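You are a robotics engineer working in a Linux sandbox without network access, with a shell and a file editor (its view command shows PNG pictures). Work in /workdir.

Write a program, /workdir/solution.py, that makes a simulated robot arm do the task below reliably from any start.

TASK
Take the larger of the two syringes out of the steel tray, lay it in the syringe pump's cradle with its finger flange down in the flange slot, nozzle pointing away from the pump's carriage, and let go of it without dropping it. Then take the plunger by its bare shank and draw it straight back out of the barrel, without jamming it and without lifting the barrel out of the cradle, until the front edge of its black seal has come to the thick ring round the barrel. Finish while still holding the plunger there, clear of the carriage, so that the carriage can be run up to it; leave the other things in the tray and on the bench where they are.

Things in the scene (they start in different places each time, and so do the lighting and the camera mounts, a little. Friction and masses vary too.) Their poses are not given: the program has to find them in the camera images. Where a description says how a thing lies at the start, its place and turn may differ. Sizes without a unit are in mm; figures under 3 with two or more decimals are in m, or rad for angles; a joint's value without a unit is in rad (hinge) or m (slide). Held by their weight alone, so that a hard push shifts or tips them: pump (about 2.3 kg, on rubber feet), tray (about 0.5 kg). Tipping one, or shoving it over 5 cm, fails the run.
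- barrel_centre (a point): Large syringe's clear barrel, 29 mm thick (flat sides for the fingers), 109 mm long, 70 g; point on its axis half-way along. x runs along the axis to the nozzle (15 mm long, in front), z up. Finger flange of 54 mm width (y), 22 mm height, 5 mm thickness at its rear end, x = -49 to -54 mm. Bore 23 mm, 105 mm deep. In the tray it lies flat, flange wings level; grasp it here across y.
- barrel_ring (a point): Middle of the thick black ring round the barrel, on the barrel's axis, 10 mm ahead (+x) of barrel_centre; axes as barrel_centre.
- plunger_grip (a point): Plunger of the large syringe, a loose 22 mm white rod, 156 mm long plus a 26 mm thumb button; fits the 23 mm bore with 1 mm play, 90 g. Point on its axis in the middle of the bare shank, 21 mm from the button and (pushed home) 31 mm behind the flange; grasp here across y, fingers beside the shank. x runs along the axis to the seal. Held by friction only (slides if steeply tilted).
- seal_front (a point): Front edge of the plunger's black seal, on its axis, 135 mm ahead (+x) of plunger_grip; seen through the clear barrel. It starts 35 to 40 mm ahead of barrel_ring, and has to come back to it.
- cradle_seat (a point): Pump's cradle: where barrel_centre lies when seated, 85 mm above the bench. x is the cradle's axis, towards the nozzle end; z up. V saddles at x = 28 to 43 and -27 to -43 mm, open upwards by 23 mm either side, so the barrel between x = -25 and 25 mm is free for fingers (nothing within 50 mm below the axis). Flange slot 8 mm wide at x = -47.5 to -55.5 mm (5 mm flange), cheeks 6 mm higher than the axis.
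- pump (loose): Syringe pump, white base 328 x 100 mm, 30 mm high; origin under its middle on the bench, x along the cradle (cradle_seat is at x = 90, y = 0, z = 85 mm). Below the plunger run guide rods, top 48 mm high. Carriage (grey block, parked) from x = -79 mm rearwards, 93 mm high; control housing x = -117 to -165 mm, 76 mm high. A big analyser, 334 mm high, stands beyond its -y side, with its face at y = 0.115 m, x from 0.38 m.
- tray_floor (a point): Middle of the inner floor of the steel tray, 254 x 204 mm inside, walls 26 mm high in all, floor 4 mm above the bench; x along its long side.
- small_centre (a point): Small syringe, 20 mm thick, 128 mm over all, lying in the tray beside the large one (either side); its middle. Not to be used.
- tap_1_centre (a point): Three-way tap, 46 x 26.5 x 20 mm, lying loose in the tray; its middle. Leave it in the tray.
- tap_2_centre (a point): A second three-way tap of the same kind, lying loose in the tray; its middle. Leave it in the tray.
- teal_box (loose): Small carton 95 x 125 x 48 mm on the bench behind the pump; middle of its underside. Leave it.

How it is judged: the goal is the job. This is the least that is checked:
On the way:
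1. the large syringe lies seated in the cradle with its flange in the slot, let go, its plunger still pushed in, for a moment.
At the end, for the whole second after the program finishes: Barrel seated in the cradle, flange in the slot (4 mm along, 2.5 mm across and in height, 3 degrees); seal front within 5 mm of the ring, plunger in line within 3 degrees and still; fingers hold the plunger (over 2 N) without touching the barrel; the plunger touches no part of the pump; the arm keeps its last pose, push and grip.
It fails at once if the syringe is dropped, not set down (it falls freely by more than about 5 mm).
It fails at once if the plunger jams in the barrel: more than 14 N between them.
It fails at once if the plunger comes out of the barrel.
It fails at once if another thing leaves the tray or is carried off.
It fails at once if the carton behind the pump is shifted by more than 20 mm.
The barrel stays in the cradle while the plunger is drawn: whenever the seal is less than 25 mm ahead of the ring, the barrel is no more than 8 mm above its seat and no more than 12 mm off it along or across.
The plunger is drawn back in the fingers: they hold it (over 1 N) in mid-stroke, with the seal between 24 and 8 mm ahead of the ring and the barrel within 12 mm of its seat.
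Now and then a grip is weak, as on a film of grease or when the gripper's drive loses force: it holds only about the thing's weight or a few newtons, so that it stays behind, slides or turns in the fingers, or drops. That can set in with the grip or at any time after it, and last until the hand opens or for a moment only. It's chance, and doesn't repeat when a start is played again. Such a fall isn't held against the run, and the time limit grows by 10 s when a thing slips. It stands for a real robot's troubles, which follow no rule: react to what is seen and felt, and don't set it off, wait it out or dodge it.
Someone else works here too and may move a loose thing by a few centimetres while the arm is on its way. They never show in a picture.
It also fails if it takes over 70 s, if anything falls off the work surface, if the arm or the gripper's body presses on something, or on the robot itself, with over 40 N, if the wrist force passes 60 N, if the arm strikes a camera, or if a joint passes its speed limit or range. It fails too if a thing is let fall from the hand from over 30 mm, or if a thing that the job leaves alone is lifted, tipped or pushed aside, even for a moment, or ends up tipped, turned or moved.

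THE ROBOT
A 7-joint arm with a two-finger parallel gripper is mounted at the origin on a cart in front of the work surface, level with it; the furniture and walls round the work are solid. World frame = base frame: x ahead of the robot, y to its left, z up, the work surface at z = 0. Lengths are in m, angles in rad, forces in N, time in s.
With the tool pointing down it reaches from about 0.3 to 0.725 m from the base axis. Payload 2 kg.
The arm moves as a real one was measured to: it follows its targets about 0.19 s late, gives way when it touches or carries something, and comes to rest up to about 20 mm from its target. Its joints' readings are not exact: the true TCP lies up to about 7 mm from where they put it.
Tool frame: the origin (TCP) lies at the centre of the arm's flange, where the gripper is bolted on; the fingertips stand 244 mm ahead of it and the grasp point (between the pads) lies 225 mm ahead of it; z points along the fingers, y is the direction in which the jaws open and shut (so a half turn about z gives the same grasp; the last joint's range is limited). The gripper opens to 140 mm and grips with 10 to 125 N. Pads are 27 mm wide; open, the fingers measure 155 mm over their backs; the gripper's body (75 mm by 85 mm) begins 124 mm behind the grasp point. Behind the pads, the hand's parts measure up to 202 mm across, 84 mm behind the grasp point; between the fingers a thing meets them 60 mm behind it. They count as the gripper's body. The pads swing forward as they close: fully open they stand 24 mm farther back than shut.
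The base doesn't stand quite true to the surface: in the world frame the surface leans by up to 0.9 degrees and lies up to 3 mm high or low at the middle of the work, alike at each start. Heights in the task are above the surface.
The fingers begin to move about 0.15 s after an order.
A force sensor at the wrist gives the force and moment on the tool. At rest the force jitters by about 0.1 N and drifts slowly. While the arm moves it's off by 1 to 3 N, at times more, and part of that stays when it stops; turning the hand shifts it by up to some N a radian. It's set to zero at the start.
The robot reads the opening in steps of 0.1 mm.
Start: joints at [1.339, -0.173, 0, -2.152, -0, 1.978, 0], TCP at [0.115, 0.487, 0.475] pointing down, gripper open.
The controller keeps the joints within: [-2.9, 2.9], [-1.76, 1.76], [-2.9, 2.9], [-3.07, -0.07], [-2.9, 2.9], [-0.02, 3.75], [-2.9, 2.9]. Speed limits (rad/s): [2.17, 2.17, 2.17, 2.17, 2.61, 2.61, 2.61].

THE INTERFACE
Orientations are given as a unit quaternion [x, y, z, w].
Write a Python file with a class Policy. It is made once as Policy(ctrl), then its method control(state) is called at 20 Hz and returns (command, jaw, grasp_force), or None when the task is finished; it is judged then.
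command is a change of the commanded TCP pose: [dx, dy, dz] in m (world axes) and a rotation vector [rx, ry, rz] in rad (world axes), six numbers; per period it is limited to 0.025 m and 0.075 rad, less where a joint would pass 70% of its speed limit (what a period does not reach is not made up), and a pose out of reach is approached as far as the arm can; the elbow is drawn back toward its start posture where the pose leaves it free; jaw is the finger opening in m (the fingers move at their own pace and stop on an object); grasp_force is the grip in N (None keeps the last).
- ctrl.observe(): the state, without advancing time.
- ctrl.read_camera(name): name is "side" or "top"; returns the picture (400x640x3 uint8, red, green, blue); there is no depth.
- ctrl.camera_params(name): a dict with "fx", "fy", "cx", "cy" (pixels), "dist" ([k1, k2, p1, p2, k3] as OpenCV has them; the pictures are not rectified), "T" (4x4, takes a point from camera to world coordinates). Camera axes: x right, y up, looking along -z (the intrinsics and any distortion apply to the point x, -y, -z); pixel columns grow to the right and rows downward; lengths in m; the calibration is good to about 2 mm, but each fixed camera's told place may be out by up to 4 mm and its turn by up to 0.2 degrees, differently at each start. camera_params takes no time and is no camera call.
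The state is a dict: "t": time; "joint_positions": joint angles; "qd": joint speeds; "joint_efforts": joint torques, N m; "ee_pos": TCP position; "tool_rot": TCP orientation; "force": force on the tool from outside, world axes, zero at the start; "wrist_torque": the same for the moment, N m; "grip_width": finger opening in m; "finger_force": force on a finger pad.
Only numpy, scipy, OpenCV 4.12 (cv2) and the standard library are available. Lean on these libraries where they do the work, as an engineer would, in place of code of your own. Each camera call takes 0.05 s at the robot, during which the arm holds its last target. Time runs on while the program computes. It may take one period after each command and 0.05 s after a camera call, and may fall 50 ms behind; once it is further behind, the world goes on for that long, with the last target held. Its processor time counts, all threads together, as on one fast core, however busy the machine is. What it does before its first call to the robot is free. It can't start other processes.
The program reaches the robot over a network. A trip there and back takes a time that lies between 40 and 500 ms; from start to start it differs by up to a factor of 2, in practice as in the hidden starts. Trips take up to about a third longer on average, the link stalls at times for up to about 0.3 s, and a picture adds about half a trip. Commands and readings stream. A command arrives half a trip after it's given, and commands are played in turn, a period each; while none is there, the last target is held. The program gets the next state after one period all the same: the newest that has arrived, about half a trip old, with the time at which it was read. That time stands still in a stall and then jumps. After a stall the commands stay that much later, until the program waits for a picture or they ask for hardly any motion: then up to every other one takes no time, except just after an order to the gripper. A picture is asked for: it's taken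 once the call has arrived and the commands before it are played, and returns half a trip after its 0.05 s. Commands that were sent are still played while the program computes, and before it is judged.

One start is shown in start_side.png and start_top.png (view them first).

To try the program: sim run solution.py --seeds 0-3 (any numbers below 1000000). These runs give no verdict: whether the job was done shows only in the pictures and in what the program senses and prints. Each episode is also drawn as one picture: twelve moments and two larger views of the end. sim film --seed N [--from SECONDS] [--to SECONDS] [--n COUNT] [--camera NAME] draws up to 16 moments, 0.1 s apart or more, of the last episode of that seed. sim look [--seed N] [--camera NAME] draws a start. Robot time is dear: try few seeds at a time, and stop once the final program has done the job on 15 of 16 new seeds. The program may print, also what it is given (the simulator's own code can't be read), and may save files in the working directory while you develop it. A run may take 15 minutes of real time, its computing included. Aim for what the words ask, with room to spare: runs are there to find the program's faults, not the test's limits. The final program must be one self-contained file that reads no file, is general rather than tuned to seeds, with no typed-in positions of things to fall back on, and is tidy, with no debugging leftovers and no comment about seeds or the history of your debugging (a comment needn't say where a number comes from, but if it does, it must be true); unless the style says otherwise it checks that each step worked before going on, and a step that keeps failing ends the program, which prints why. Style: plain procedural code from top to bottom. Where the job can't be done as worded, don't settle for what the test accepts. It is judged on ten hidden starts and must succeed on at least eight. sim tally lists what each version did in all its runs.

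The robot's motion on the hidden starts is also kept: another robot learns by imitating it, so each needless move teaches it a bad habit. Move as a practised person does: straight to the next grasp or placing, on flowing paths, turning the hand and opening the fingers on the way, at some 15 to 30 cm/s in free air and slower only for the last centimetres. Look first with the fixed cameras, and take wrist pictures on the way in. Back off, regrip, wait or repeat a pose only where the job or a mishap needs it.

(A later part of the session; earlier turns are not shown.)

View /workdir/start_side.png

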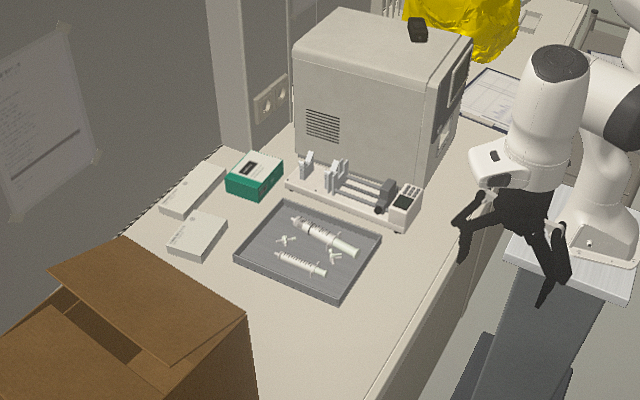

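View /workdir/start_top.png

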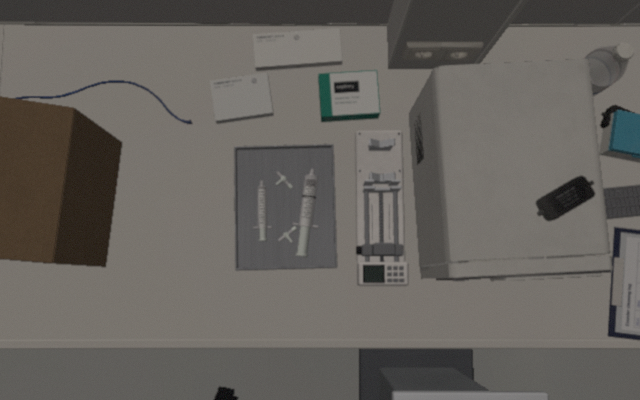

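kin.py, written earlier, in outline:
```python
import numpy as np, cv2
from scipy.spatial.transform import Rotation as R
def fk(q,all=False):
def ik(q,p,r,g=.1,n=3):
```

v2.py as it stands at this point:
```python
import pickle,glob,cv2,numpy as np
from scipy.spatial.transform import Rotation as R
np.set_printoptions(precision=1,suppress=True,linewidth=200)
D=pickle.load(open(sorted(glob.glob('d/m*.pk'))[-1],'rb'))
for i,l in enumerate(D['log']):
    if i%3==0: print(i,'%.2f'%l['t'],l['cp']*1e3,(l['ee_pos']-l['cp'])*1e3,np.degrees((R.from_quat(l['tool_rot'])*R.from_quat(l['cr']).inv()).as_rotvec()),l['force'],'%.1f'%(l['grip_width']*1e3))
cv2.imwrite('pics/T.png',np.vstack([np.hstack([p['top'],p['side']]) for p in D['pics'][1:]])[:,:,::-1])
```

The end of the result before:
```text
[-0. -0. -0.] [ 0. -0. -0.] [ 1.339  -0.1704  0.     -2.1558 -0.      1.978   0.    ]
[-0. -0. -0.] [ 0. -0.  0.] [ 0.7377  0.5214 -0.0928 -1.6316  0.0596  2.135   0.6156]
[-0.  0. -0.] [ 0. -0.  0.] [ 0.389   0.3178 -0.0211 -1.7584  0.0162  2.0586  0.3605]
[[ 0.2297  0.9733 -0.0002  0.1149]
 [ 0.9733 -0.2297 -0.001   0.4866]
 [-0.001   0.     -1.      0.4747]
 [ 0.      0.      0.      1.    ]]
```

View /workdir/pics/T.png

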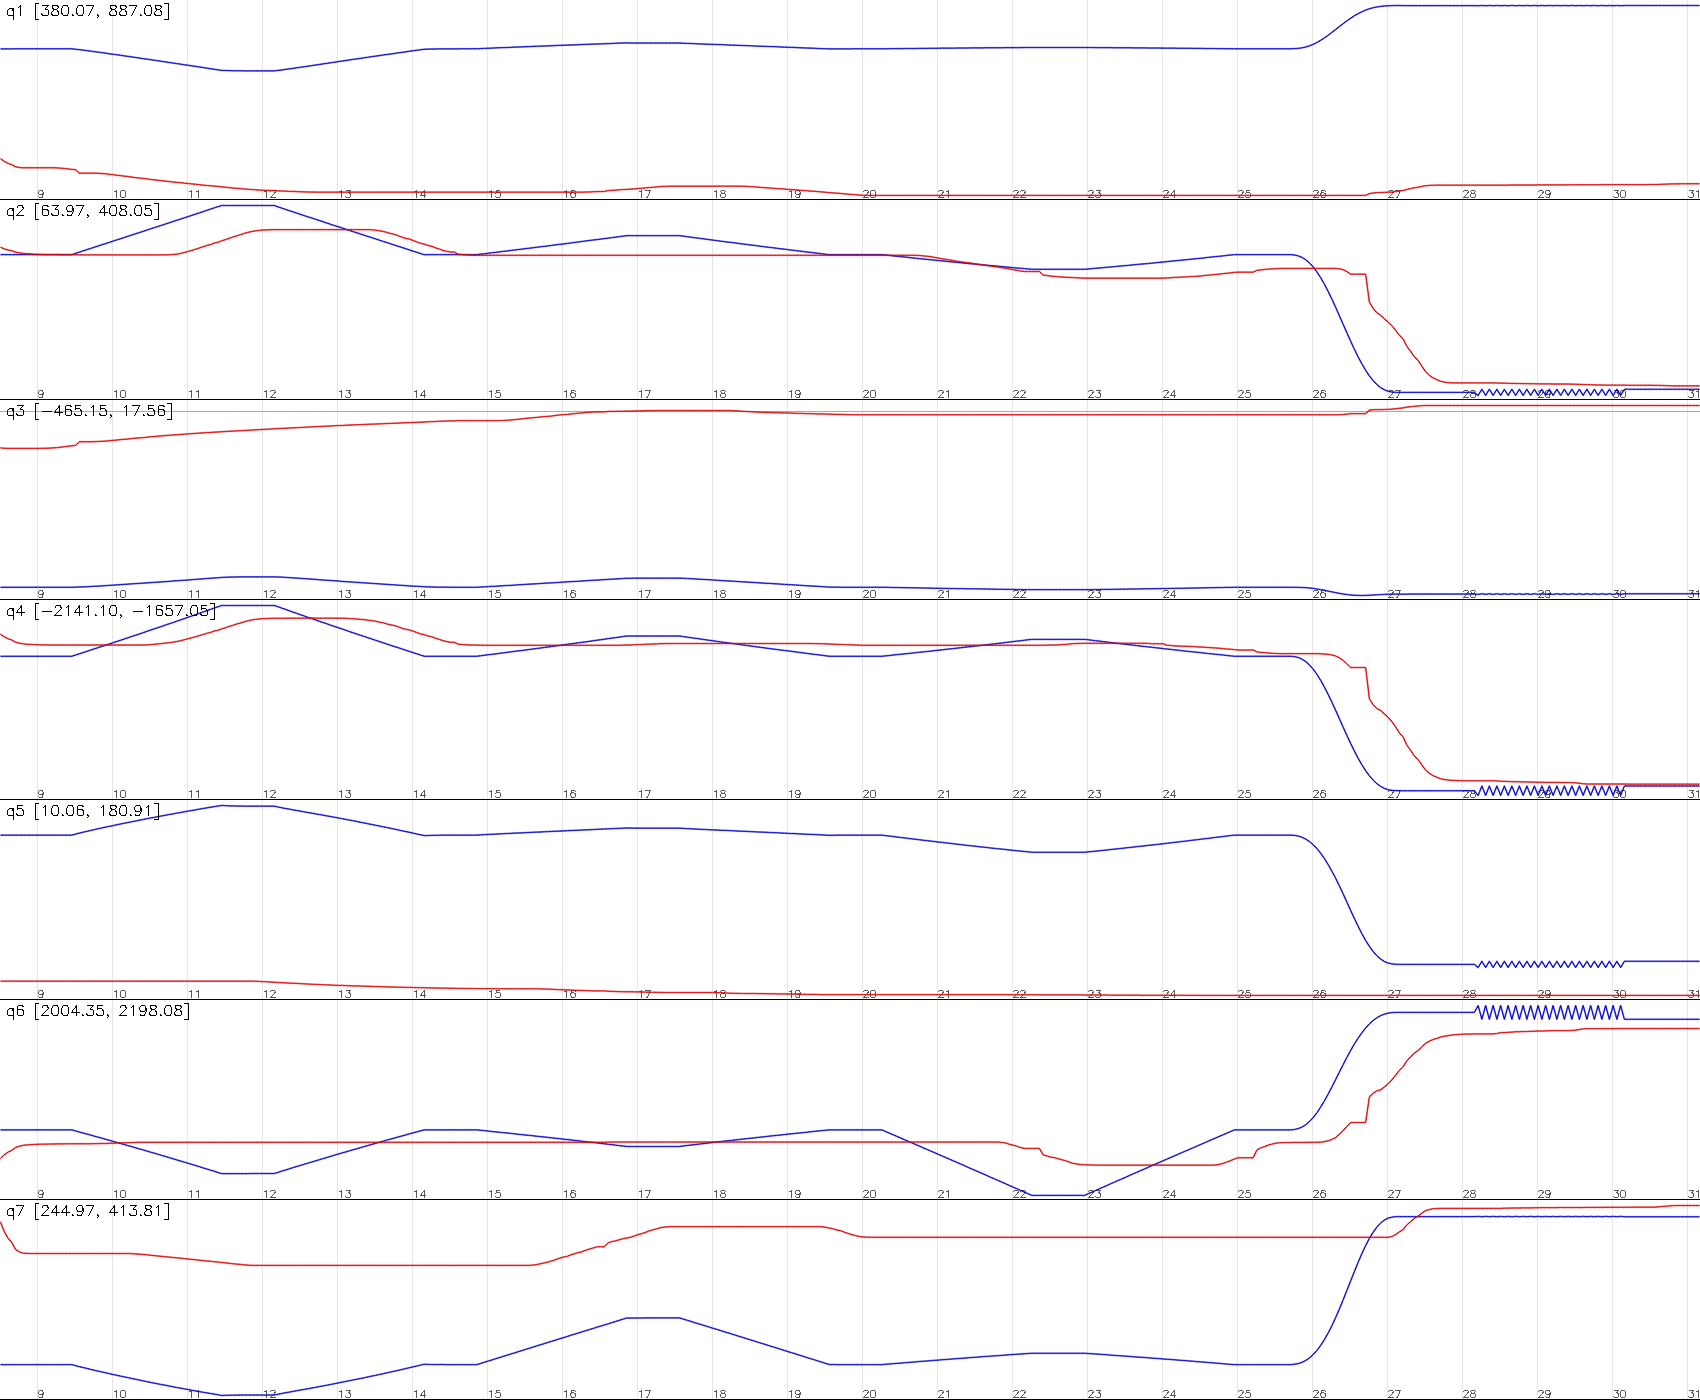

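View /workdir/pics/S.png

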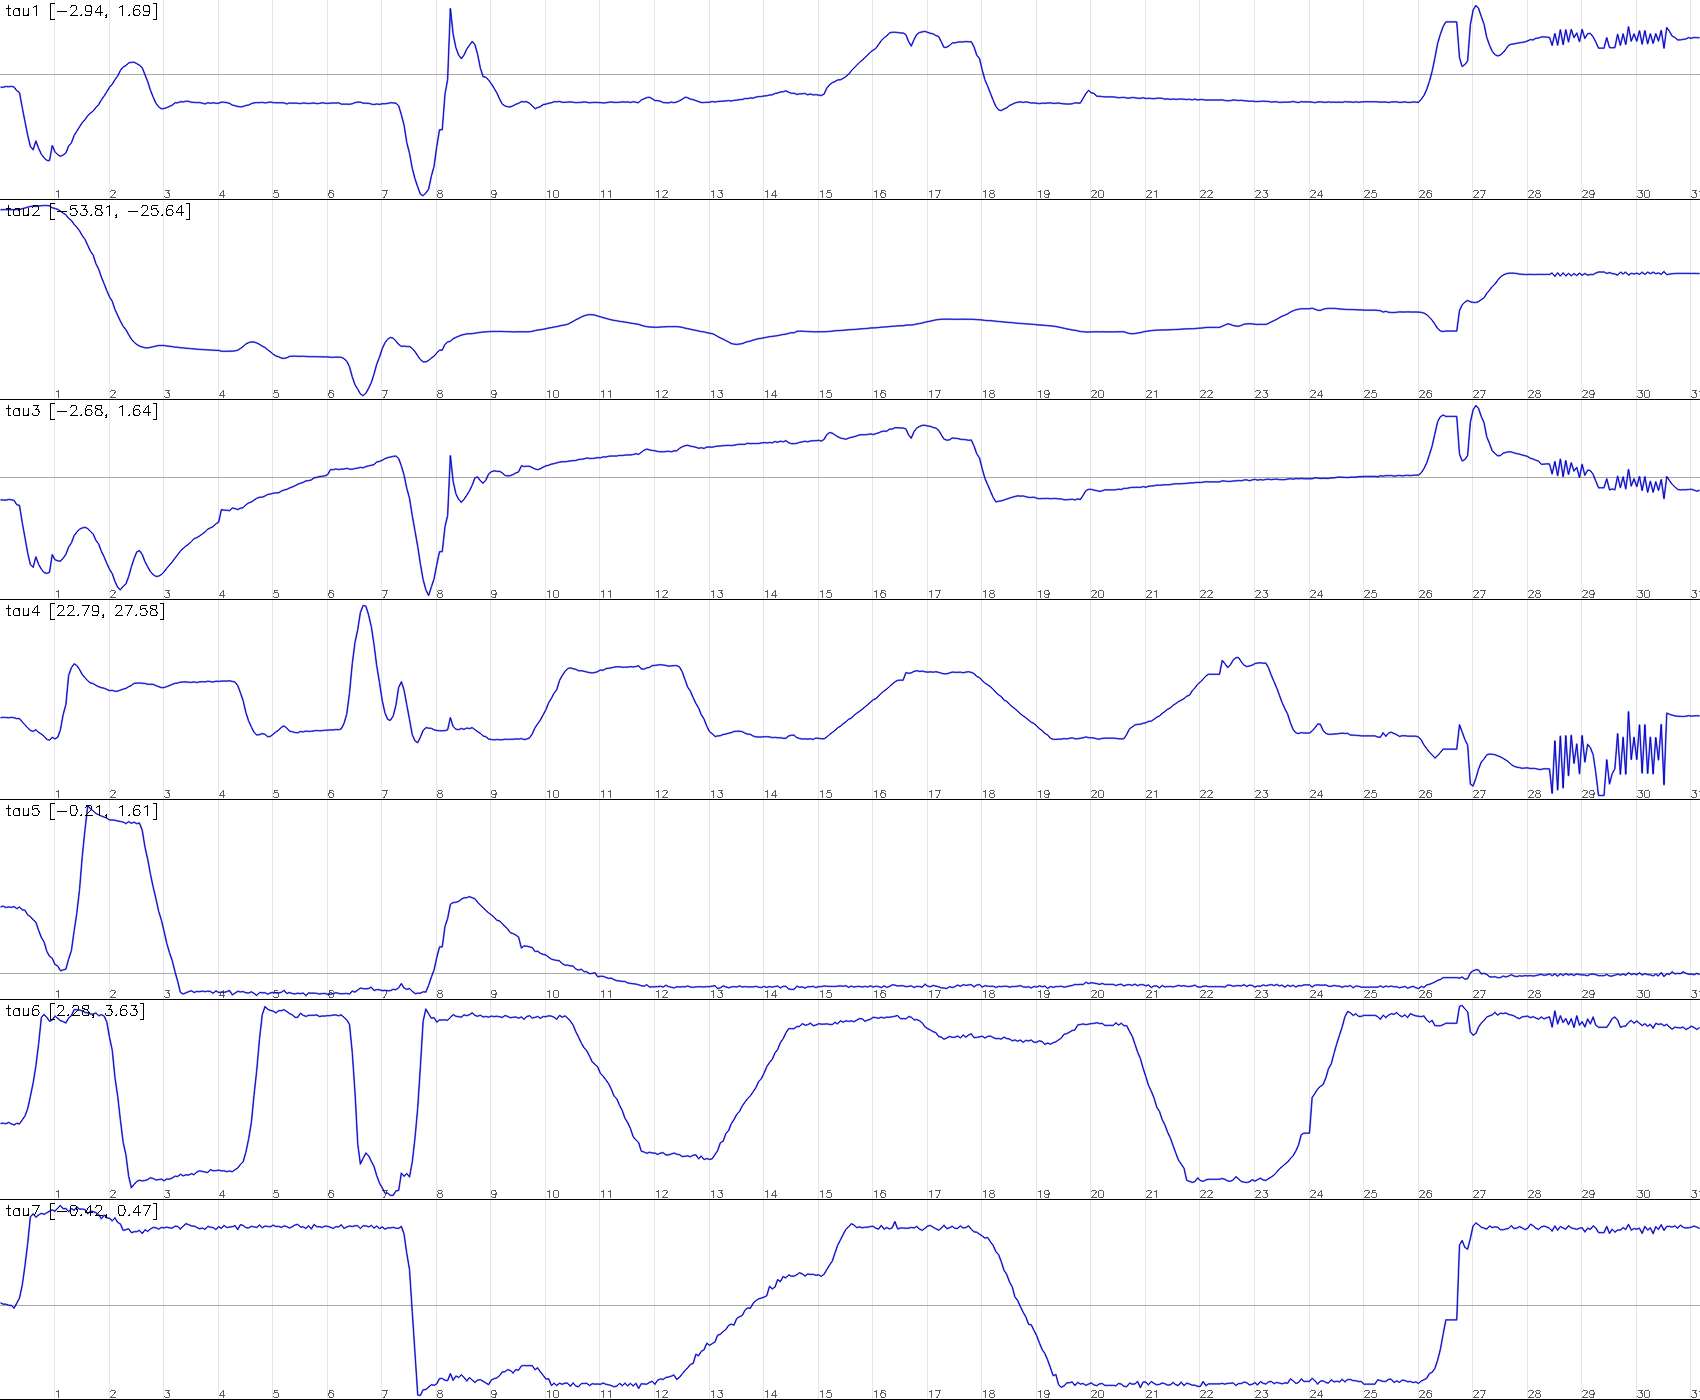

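```bash
cd /workdir; cat > a2.py <<'E'
from kin import *
import pickle,glob
from scipy.optimize import least_squares
np.set_printoptions(precision=3,suppress=True,linewidth=200)
D=pickle.load(open(sorted(glob.glob('d/m*.pk'))[0],'rb'));L=D['log']
T0=fk(Q0)[0];off=T0[:3,3]-L[0]['ee_pos'];ro=R.from_matrix(T0[:3,:3])*R.from_quat(L[0]['tool_rot']).inv()
Q=np.array([l['joint_positions'] for l in L]);t=np.array([l['t'] for l in L]);E=np.array([l['joint_efforts'] for l in L]);V=np.array([l['qd'] for l in L])
def grav(q):
    T,J,Ts=fk(q,True);Y=np.zeros((7,28))
    for k,Tk in enumerate(Ts):
        for j in range(k+1):
            z,p=Ts[j][:3,2],Ts[j][:3,3];g=np.cross([0,0,9.81],z)
            Y[j,4*k]=g@(Tk[:3,3]-p);Y[j,4*k+1:4*k+4]=g@Tk[:3,:3]
    return Y
G=np.array([grav(q) for q in Q]);Js=np.array([fk(q)[1] for q in Q])
# command play times
br=[0]+[i for i in range(1,len(L)) if t[i]-t[i-1]>.4 and 0]+[len(L)]
def cmds(g,useoff):
    q=Q0.copy();Qc=[]
    for l in L:
        p=l['cp']+off*useoff;r=R.from_quat(l['cr']);r=ro*r if useoff else r
        for it in range(2):
            T,J=fk(q);e=np.r_[p-T[:3,3],(r*R.from_matrix(T[:3,:3]).inv()).as_rotvec()]
            Jp=np.linalg.pinv(J);q=q+Jp@e
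            if it==0: q=q-g*(np.eye(7)-Jp@J)[:,2]*q[2]
        Qc.append(q)
    return np.array(Qc)
ok=np.zeros(len(L),bool);ok[55:80]=ok[104:120]=ok[176:189]=ok[198:520]=ok[553:560]=True;ok[:2]=True
i=np.arange(len(L));ok&=np.abs(t-i*.05-np.array([np.median((t-i*.05)[max(0,k-4):k+5]) for k in i]))<.03
best=None
for uo in(0,1):
 for g in(.02,.03,.04,.05,.07):
  Qc=cmds(g,uo)
  for dl in(3,4,5,6):
    e=Qc[np.maximum(i-dl,0)]-Q
    A=np.concatenate([e[:,:,None]*np.eye(7),np.einsum('nki,nkj,nj->ni',Js[:,:3],Js[:,:3],e)[:,:,None],np.einsum('nki,nkj,nj->ni',Js[:,3:],Js[:,3:],e)[:,:,None],-V[:,:,None]*np.eye(7),np.tile(np.eye(7),(len(L),1,1)),G],2)[ok]
    x=np.linalg.lstsq(A.reshape(-1,A.shape[2]),E[ok].ravel(),rcond=1e-7)[0];r=(A@x-E[ok])
    if best is None or r.std()<best[0]*1.1: print(uo,g,dl,r.std(0),x[:9],x[9:16])
    if best is None or r.std()<best[0]: best=r.std(),e,x
_,e,x=best
tau=e*x[:7]+x[7]*np.einsum('nki,nkj,nj->ni',Js[:,:3],Js[:,:3],e)+x[8]*np.einsum('nki,nkj,nj->ni',Js[:,3:],Js[:,3:],e)-V*x[9:16]
plot([('tau%d'%(j+1),[(t,np.clip(tau[:,j],-3,3)),(t,np.clip(E[:,j]-G[:,j]@x[23:]-x[16+j],-3,3)),(t,np.clip(V[:,j]*30,-1,1))]) for j in range(7)],'pics/S.png')
E
python3 a2.py
```

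View /workdir/pics/S.png

```text
0 0.02 3 [0.297 0.225 0.212 0.185 0.089 0.045 0.131] [ -4.729  34.216 -12.259  29.581   0.085  20.192  12.236 215.127   4.45 ] [-4.583  9.494 -3.048 12.885 -0.535  2.534 -7.129]
0 0.02 4 [0.279 0.192 0.212 0.153 0.084 0.036 0.122] [ -5.069  34.867 -11.756  29.642  -0.742  20.739  11.493 241.974   6.076] [-4.186 10.075 -4.145 11.8   -0.369  2.256 -6.861]
0 0.02 5 [0.259 0.168 0.214 0.128 0.078 0.032 0.114] [ -5.407  34.832 -11.169  29.136  -1.773  21.296  10.673 272.604   7.775] [-3.919 10.074 -6.066 10.135 -0.085  1.87  -6.569]
0 0.02 6 [0.238 0.155 0.221 0.118 0.072 0.033 0.106] [ -5.698  34.082 -10.519  28.053  -3.013  21.944   9.835 306.384   9.432] [-3.905  9.454 -9.053  7.916  0.353  1.418 -6.289]
0 0.03 5 [0.263 0.164 0.261 0.13  0.087 0.03  0.072] [  3.346  35.638   4.265  28.413  -8.963  21.155  15.627 263.417   5.801] [-8.536  8.845 -2.846  9.895 -0.105  2.026 -1.983]
0 0.03 6 [0.246 0.158 0.261 0.12  0.086 0.031 0.069] [  1.416  34.652   5.672  27.253 -12.711  21.894  14.718 297.022   7.127] [-8.779  8.029 -5.539  7.721  0.167  1.634 -2.41 ]
0 0.04 3 [0.186 0.203 0.168 0.182 0.058 0.043 0.037] [ 40.567  36.999  46.326  29.842  36.456  19.378  16.093 200.719   6.483] [ 5.324  9.544 10.765 12.772  0.255  2.511  2.323]
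0 0.04 4 [0.166 0.169 0.151 0.148 0.048 0.034 0.029] [ 40.396  37.693  48.454  29.887  38.497  19.773  15.235 226.419   8.038] [ 3.478  9.97  10.08  11.688 -0.206  2.22   1.989]
0 0.04 5 [0.148 0.143 0.135 0.121 0.039 0.03  0.024] [ 39.232  37.701  50.593  29.379  38.987  20.18   14.429 255.058   9.39 ] [ 1.16   9.755  8.61  10.026 -1.008  1.831  1.579]
0 0.04 6 [0.138 0.134 0.124 0.108 0.032 0.033 0.023] [ 36.848  37.009  52.731  28.307  37.396  20.707  13.808 285.782  10.358] [-1.635  8.87   6.143  7.811 -2.146  1.395  1.084]
0 0.05 5 [0.13  0.155 0.085 0.123 0.053 0.031 0.026] [ 27.943  36.781  38.232  29.4    23.96   21.623  15.513 263.304   7.188] [ 6.745 10.189  6.028 10.196  3.723  2.256  2.705]
0 0.05 6 [0.112 0.142 0.072 0.111 0.043 0.03  0.022] [ 26.746  36.12   39.864  28.348  25.672  22.277  14.662 294.144   8.556] [4.232 9.369 3.303 7.963 3.925 1.843 2.127]
1 0.05 6 [0.111 0.143 0.073 0.113 0.049 0.033 0.024] [ 26.864  35.695  39.378  28.369  24.034  22.596  14.644 294.531   8.54 ] [4.535 9.312 2.963 7.957 4.106 1.927 2.294]
```

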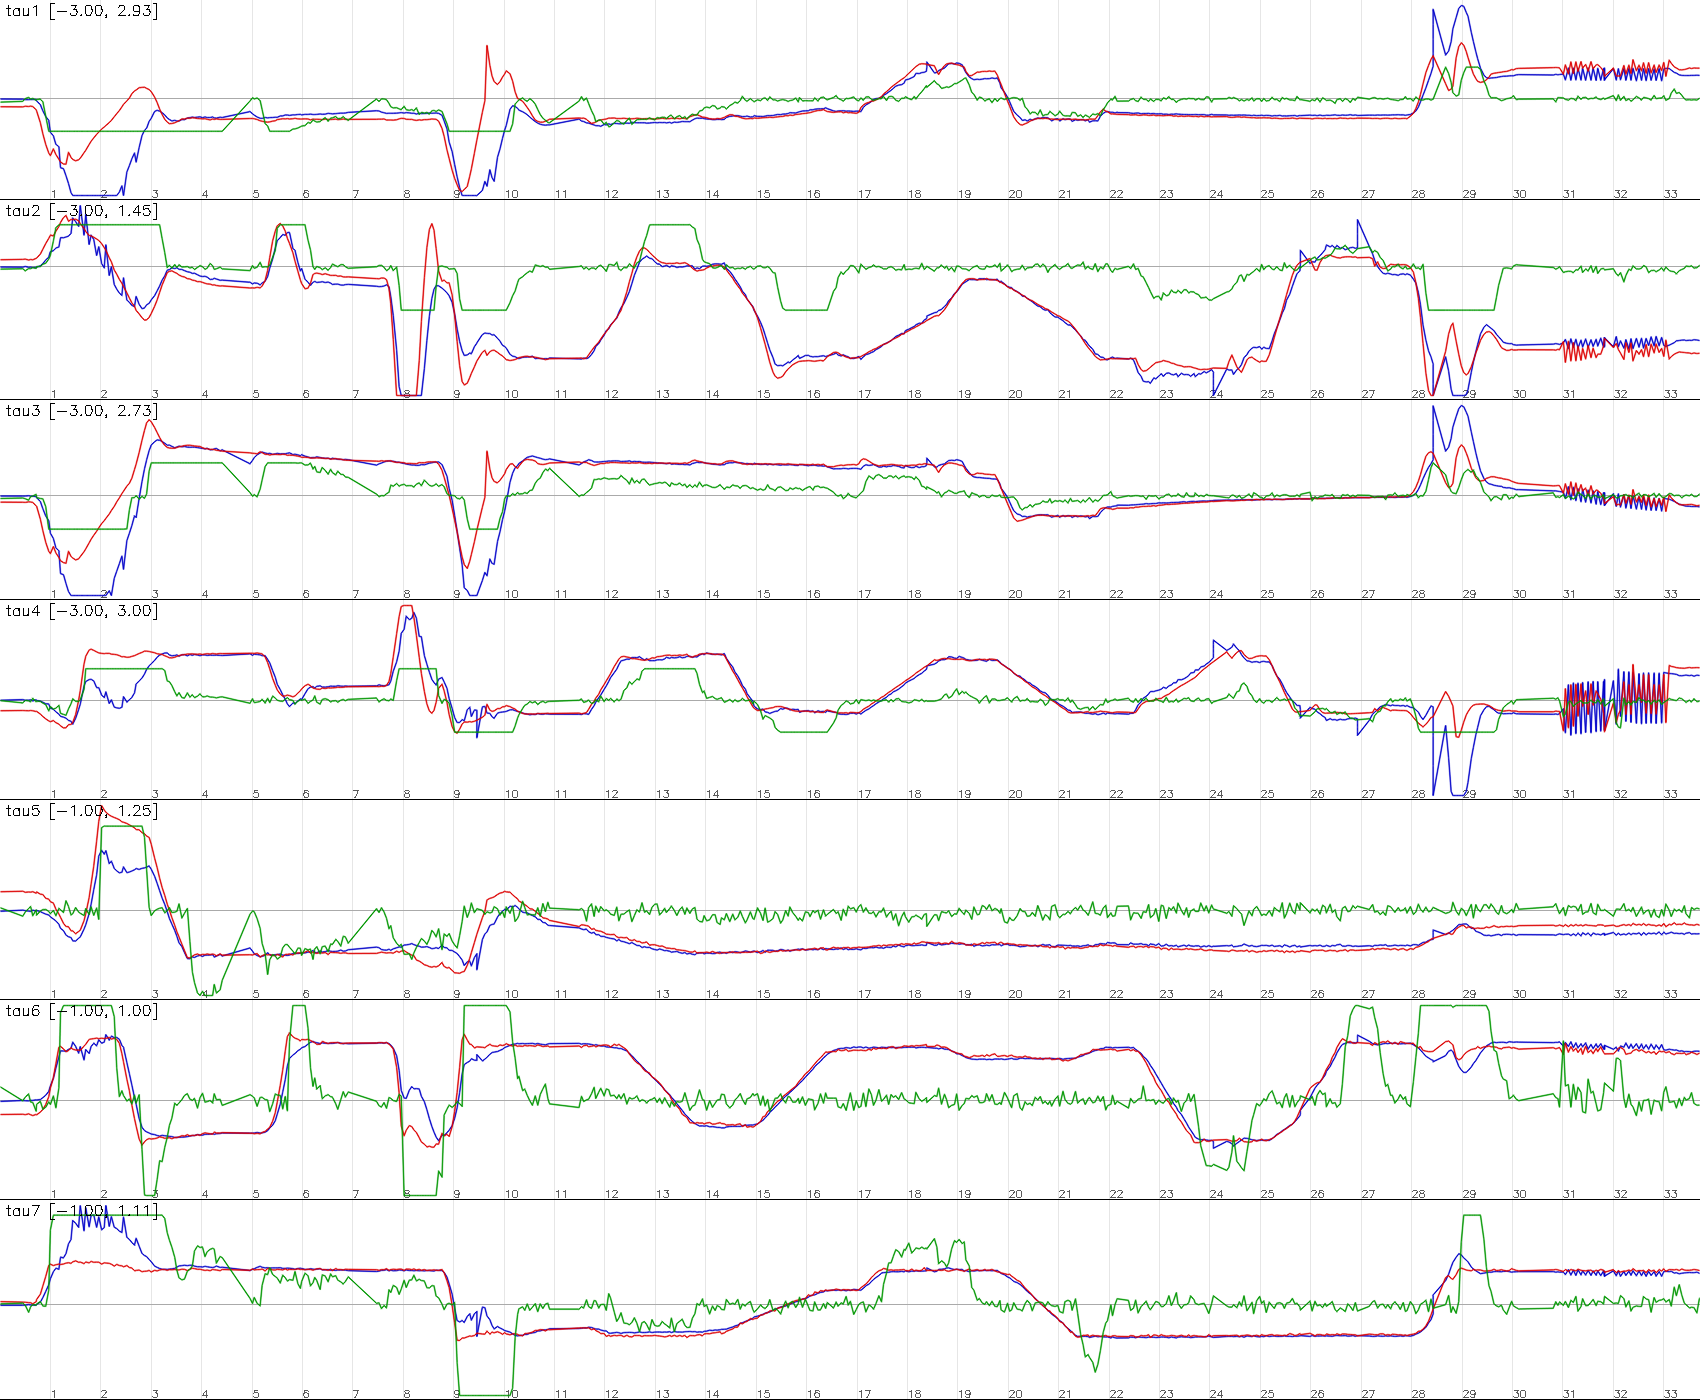

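```bash
cd /workdir; cat >> a2.py <<'E'
print('----')
def tm(dl):
    # play time of each command, from the send index and the waits for pictures
    seg=np.array([np.median((t-i*.05)[max(0,k-2):k+9]) for k in i]); return np.minimum.accumulate(seg[::-1])[::-1]*0+seg+i*.05+dl
ok2=ok.copy();ok2[10:55]=ok2[85:104]=ok2[126:176]=True;ok2[520:528]=ok2[540:553]=True
def cmds2(g,w,useoff):
    q=Q0.copy();Qc=[]
    for k,l in enumerate(L):
        p=l['cp']+off*useoff;r=R.from_quat(l['cr']);r=ro*r if useoff else r
        for it in range(2):
            T,J=fk(q);e=np.r_[p-T[:3,3],(r*R.from_matrix(T[:3,:3]).inv()).as_rotvec()]
            Jp=np.linalg.pinv(J);q=q+Jp@e
            if it==0: q=q+g*(np.eye(7)-Jp@J)@(np.array([w[0],w[1],1,w[1],w[2],w[1],w[3]])*(Q0-q))
        Qc.append(q)
    return np.array(Qc)
def res(P,uo,pr=False):
    Qc=cmds2(P[0],P[2:6],uo);tp=np.maximum.accumulate(tm(P[1]))
    e=np.array([np.interp(t,tp,Qc[:,j]) for j in range(7)]).T-Q
    JJ=lambda s,e:np.einsum('nki,nkj,nj->ni',Js[:,s],Js[:,s],e)[:,:,None]
    a,b=slice(0,3),slice(3,6)
    A=np.concatenate([e[:,:,None]*np.eye(7),JJ(a,e),JJ(b,e),-V[:,:,None]*np.eye(7),-JJ(a,V),-JJ(b,V),np.tile(np.eye(7),(len(L),1,1)),G],2)[ok]
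    x=np.linalg.lstsq(A.reshape(-1,A.shape[2]),E[ok].ravel(),rcond=1e-7)[0];r=(A@x-E[ok])
    if pr: print(P,r.std(0),'\n',x[:9],x[9:18],x[18:25])
    return r.ravel()
for uo in(0,1):
    s=least_squares(res,[.05,.2,0,0,0,0],args=(uo,),diff_step=1e-3,x_scale=[.01,.02,.1,.1,.1,.1],max_nfev=10,loss='soft_l1',f_scale=.05);res(s.x,uo,True)
E
time python3 a2.py | sed -n '/----/,$p'
```

```text
----
[ 0.027  0.287  0.     4.047 -1.606 -0.058] [0.085 0.1   0.058 0.082 0.024 0.018 0.015] 
 [ 40.422  31.279  60.897  27.552  34.674  21.015  11.676 340.931  12.765] [-2.461  6.745 -2.131  6.392  1.73   1.79   0.581 31.32   2.042] [  0.05  -25.543  -0.29   23.669  -0.709   4.365   0.014]
[ 0.026  0.287 -0.     5.691 -2.883 -0.105] [0.085 0.098 0.058 0.084 0.027 0.021 0.015] 
 [ 41.387  30.842  61.069  27.6    36.983  21.308  11.506 342.101  13.116] [-2.703  6.589 -3.66   6.319  3.09   1.896  0.733 32.123  1.982] [ -0.043 -28.764  -0.324  28.454  -1.084   9.81    0.05 ]

real	0m34.360s
user	1m15.745s
sys	0m0.112s
```

```bash
cd /workdir; cat > armsim.py <<'E'
from kin import *
MS=[4.97,.647,3.229,3.588,1.226,1.667,.736+1.1]
CM=np.array([[.0039,.0021,-.05],[-.003,-.029,.0035],[.0275,.039,-.0665],[-.053,.104,.027],[-.012,.041,-.038],[.06,-.014,-.0105],[.004,-.002,-.045*.4+.06*.6]])
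def mass(Ts,arm=.1):
    Z=np.array([t[:3,2] for t in Ts]);P=np.array([t[:3,3] for t in Ts]);M=np.eye(7)*arm
    for k in range(7):
        c=Ts[k][:3,:3]@CM[k]+P[k];Jv=np.cross(Z,c-P).T.copy();Jw=Z.T.copy();Jv[:,k+1:]=0;Jw[:,k+1:]=0
        M+=MS[k]*(Jv.T@Jv+.005*Jw.T@Jw)
    return M
KQ=np.array([40,30,50,25,35,25,10.]);KX=np.array([400,400,400,15,15,15.]);DQ=np.array([4,6,5,5,3,2,1.]);DX=np.array([37,37,37,2,2,2.])
def mats(q,ks=1,ds=1,arm=.1):
    T,J,Ts=fk(q,True)
    return J,np.diag(KQ)+ks*J.T@(KX[:,None]*J),ds*(np.diag(DQ)+J.T@(DX[:,None]*J)),mass(Ts,arm)
def step(q,v,qc,J,K,Dm,M,F,b,dt):
    A=M+dt*Dm;rhs=M@v+dt*(K@(qc-q)-b);v=v.copy()
    for it in range(8):
        for j in range(7):
            r=rhs[j]-A[j]@v+A[j,j]*v[j];v[j]=np.sign(r)*max(abs(r)-dt*F[j],0)/A[j,j]
    return q+dt*v,v
def nullik(q,p,r,g,w):
    for it in range(2):
        T,J=fk(q);e=np.r_[p-T[:3,3],(r*R.from_matrix(T[:3,:3]).inv()).as_rotvec()]
        Jp=np.linalg.pinv(J);q=q+Jp@e
        if it==0: q=q+g*(np.eye(7)-Jp@J)@(w*(Q0-q))
    return q
E
cat > a3.py <<'E'
import os;os.environ['OPENBLAS_NUM_THREADS']='1'
from armsim import *
import pickle,glob
from scipy.optimize import least_squares
from multiprocessing import Pool
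np.set_printoptions(precision=3,suppress=True,linewidth=200)
L=pickle.load(open(sorted(glob.glob('d/m*.pk'))[0],'rb'))['log'][:563]
T0=fk(Q0)[0];off=T0[:3,3]-L[0]['ee_pos'];ro=R.from_matrix(T0[:3,:3])*R.from_quat(L[0]['tool_rot']).inv()
Q=np.array([l['joint_positions'] for l in L]);t=np.array([l['t'] for l in L]);i=np.arange(len(L))
MM=[mats(q,arm=0) for q in Q];Js=np.array([m[0] for m in MM])
seg=np.where(i<81,.4,np.where(i<121,.89,np.where(i<190,1.41,1.92)))
wt=np.ones(len(L))*.15;wt[55:80]=wt[104:120]=wt[176:528]=wt[553:560]=1
import functools
@functools.lru_cache(50)
def cm(g,w,uo):
    q=Q0.copy();Qc=[]
    for l in L: q=nullik(q,l['cp']+off*uo,ro**uo*R.from_quat(l['cr']),g,np.array([0,w,1,w,0,w,0]));Qc.append(q)
    return np.array(Qc)
def sim(P,uo):
    F=P[:7];b=P[7:14];m,ks,ds,arm,dl,g,w=P[14:21];Qc=cm(g,w,uo);tp=i*.05+seg+dl
    ts=np.arange(0,t[-1]+.03,.025);C=np.array([np.interp(ts,tp,Qc[:,j]) for j in range(7)]).T;ix=np.minimum(np.searchsorted(t,ts),len(t)-1)
    q=Q[0].copy();v=np.zeros(7);o=[]
    for c,k in zip(C,ix):
        J,K,Dm,M=MM[k];o.append(q);q,v=step(q,v,c,J,np.diag(KQ)+ks*(K-np.diag(KQ)),Dm*ds,M+arm*np.eye(7),F,b+J[2]*m,.025)
    o=np.array(o);return np.array([np.interp(t,ts,o[:,j]) for j in range(7)]).T
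P0=np.array([.8,1.1,.8,.9,.6,.5,.37,0,0,0,0,0,0,0,1.6,1,1,.15,.2,.04,1.])
def res(P,uo):
    d=sim(P,uo)-Q;e=np.einsum('nij,nj->ni',Js,d)*[1,1,1,.25,.25,.1]
    return np.r_[(np.c_[e,d*.05]*wt[:,None]).ravel()*1e3,P[7:14]*3]
if __name__=='__main__':
  with Pool(4) as pool:
    for uo in(0,1):
        h=np.r_[np.ones(14)*.02,.05,.02,.02,.02,.005,.002,.1]
        def jac(P,uo):
            r=pool.starmap(res,[(P,uo)]+[(P+np.eye(21)[k]*h[k],uo) for k in range(21)]);return np.array([(r[k+1]-r[0])/h[k] for k in range(21)]).T
        s=least_squares(res,P0,jac,args=(uo,),x_scale=h,max_nfev=12);print(uo,s.cost,s.x)
        e=np.einsum('nij,nj->ni',Js,sim(s.x,uo)-Q)*1e3;print(e[wt==1].std(0))
E
time python3 a3.py
```

```text
0 104.48563420124906 [ 0.756  1.166  0.65   0.803  0.89   0.607  0.35   0.187 -0.038  0.156 -0.156  0.328 -0.034 -0.026  1.744  0.89   1.291  0.081  0.244  0.026  3.088]
[0.131 0.21  0.46  0.624 0.498 0.457]
1 105.13165389492764 [ 0.748  1.164  0.643  0.804  0.821  0.598  0.349  0.246 -0.02   0.231 -0.132  0.531 -0.045 -0.053  3.066  0.881  1.257  0.063  0.247  0.028  2.294]
[0.135 0.204 0.443 0.607 0.672 0.442]

real	0m44.025s
user	1m51.820s
sys	0m0.176s
```

```bash
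cd /workdir; sim look --seed 6 --camera foo; for s in $(seq 10 33); do sim look --seed $s --camera top | sed 's/picture: //' ; done > looks.txt; python3 -c "
import cv2,numpy as np
I=[cv2.imread(f.strip())[60:340,190:460] for f in open('looks.txt')]
cv2.imwrite('pics/T.png',cv2.convertScaleAbs(np.vstack([np.hstack(I[k:k+6]) for k in range(0,24,6)]),alpha=1.6))"
```

View /workdir/pics/T.png

View /workdir/pics/film_5_0.png

```text
refused: cameras: side, top
```

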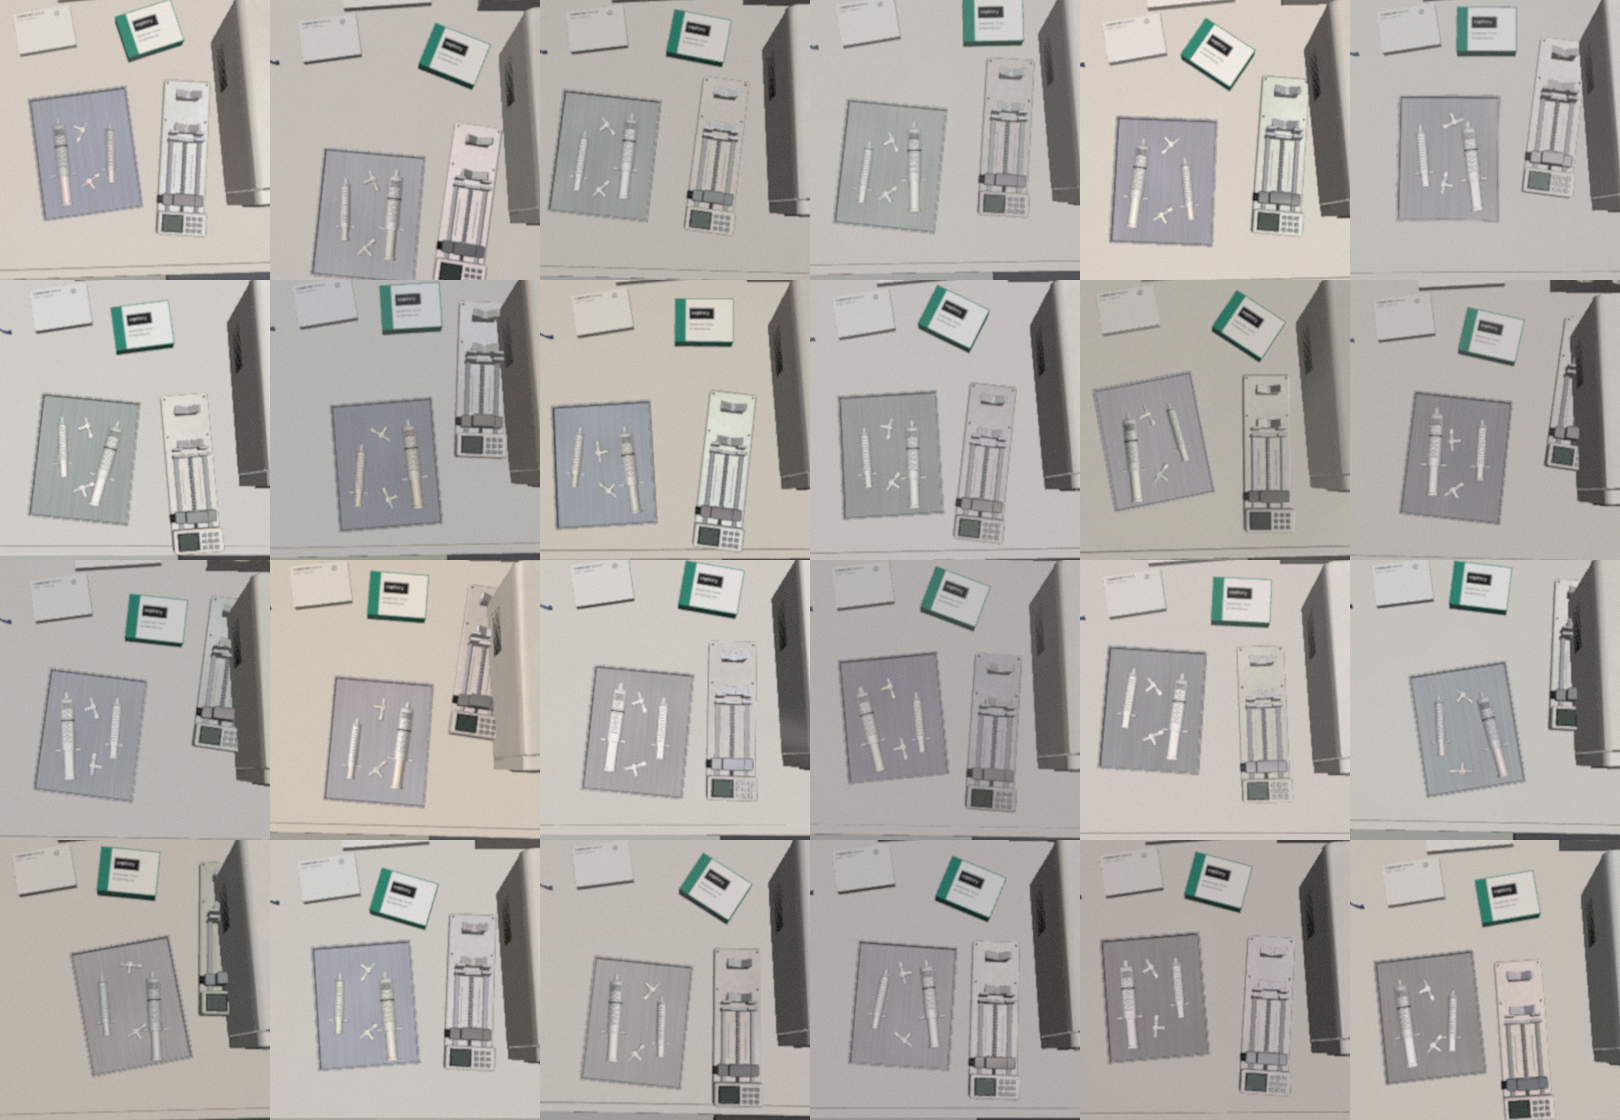

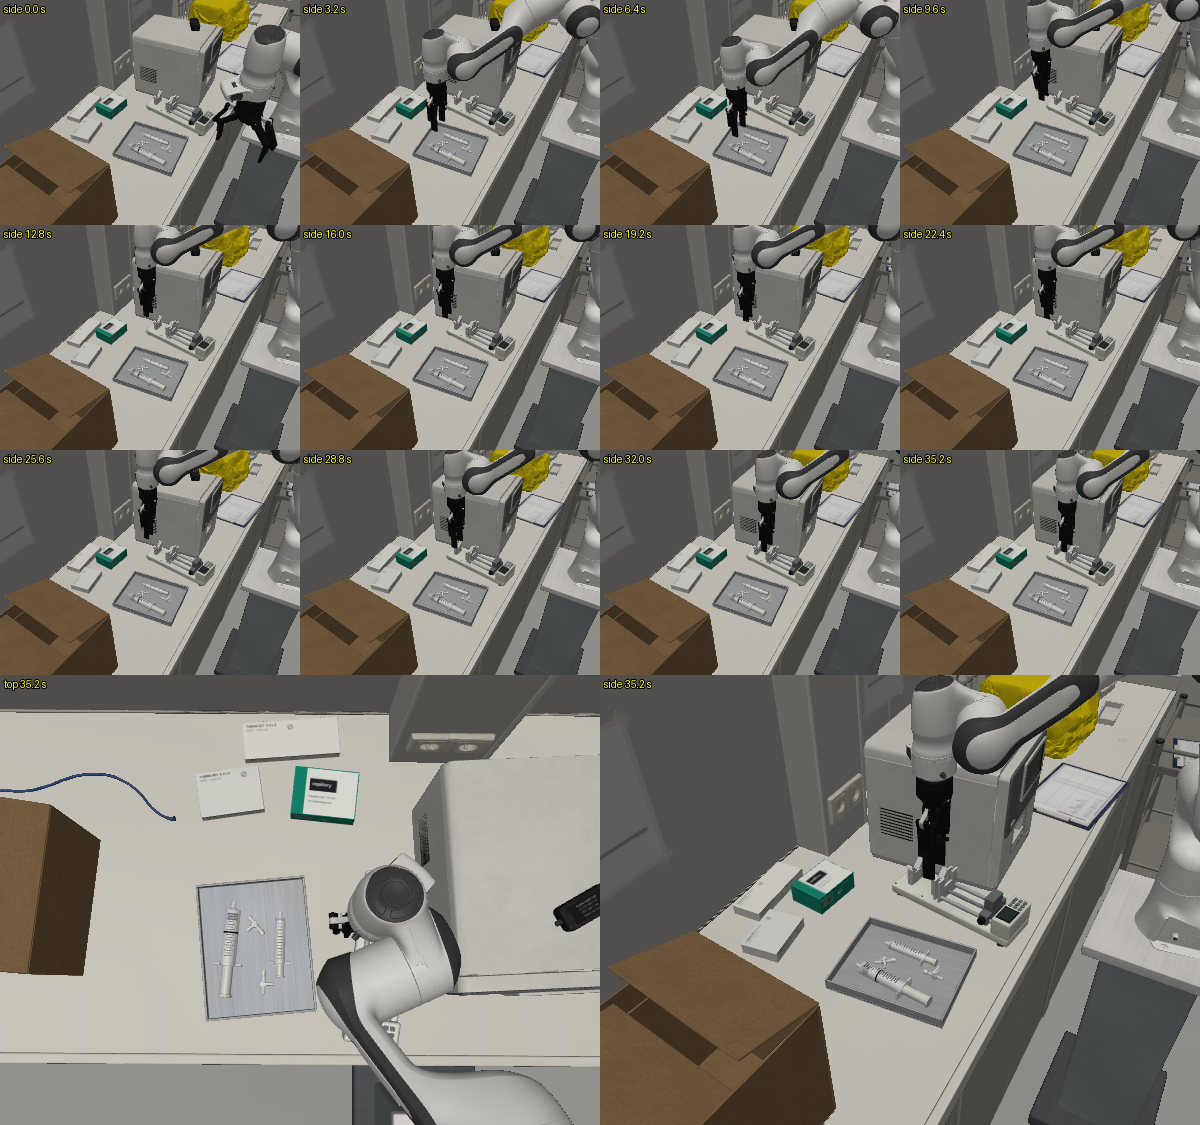

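```bash
cd /workdir; cat looks.txt | head -30 | tr '\n' ' '; for s in 21 23 28; do sim look --seed $s --camera top; sim look --seed $s --camera side; done | sed 's/picture: //' > l2.txt; python3 -c "
import cv2,numpy as np
I=[cv2.imread(f.strip()) for f in open('l2.txt')];print([i.shape for i in I])
cv2.imwrite('pics/T.png',np.vstack([np.hstack(I[k:k+2]) for k in range(0,6,2)]))"
```

View /workdir/pics/T.png

```text
/workdir/pics/look_3.png /workdir/pics/look_4.png /workdir/pics/look_5.png /workdir/pics/look_6.png /workdir/pics/look_7.png /workdir/pics/look_8.png /workdir/pics/look_9.png /workdir/pics/look_10.png /workdir/pics/look_11.png /workdir/pics/look_12.png /workdir/pics/look_13.png /workdir/pics/look_14.png /workdir/pics/look_15.png /workdir/pics/look_16.png /workdir/pics/look_17.png /workdir/pics/look_18.png /workdir/pics/look_19.png /workdir/pics/look_20.png /workdir/pics/look_21.png /workdir/pics/look_22.png /workdir/pics/look_23.png /workdir/pics/look_24.png /workdir/pics/look_25.png /workdir/pics/look_26.png [(400, 640, 3), (400, 640, 3), (400, 640, 3), (400, 640, 3), (400, 640, 3), (400, 640, 3)]
```

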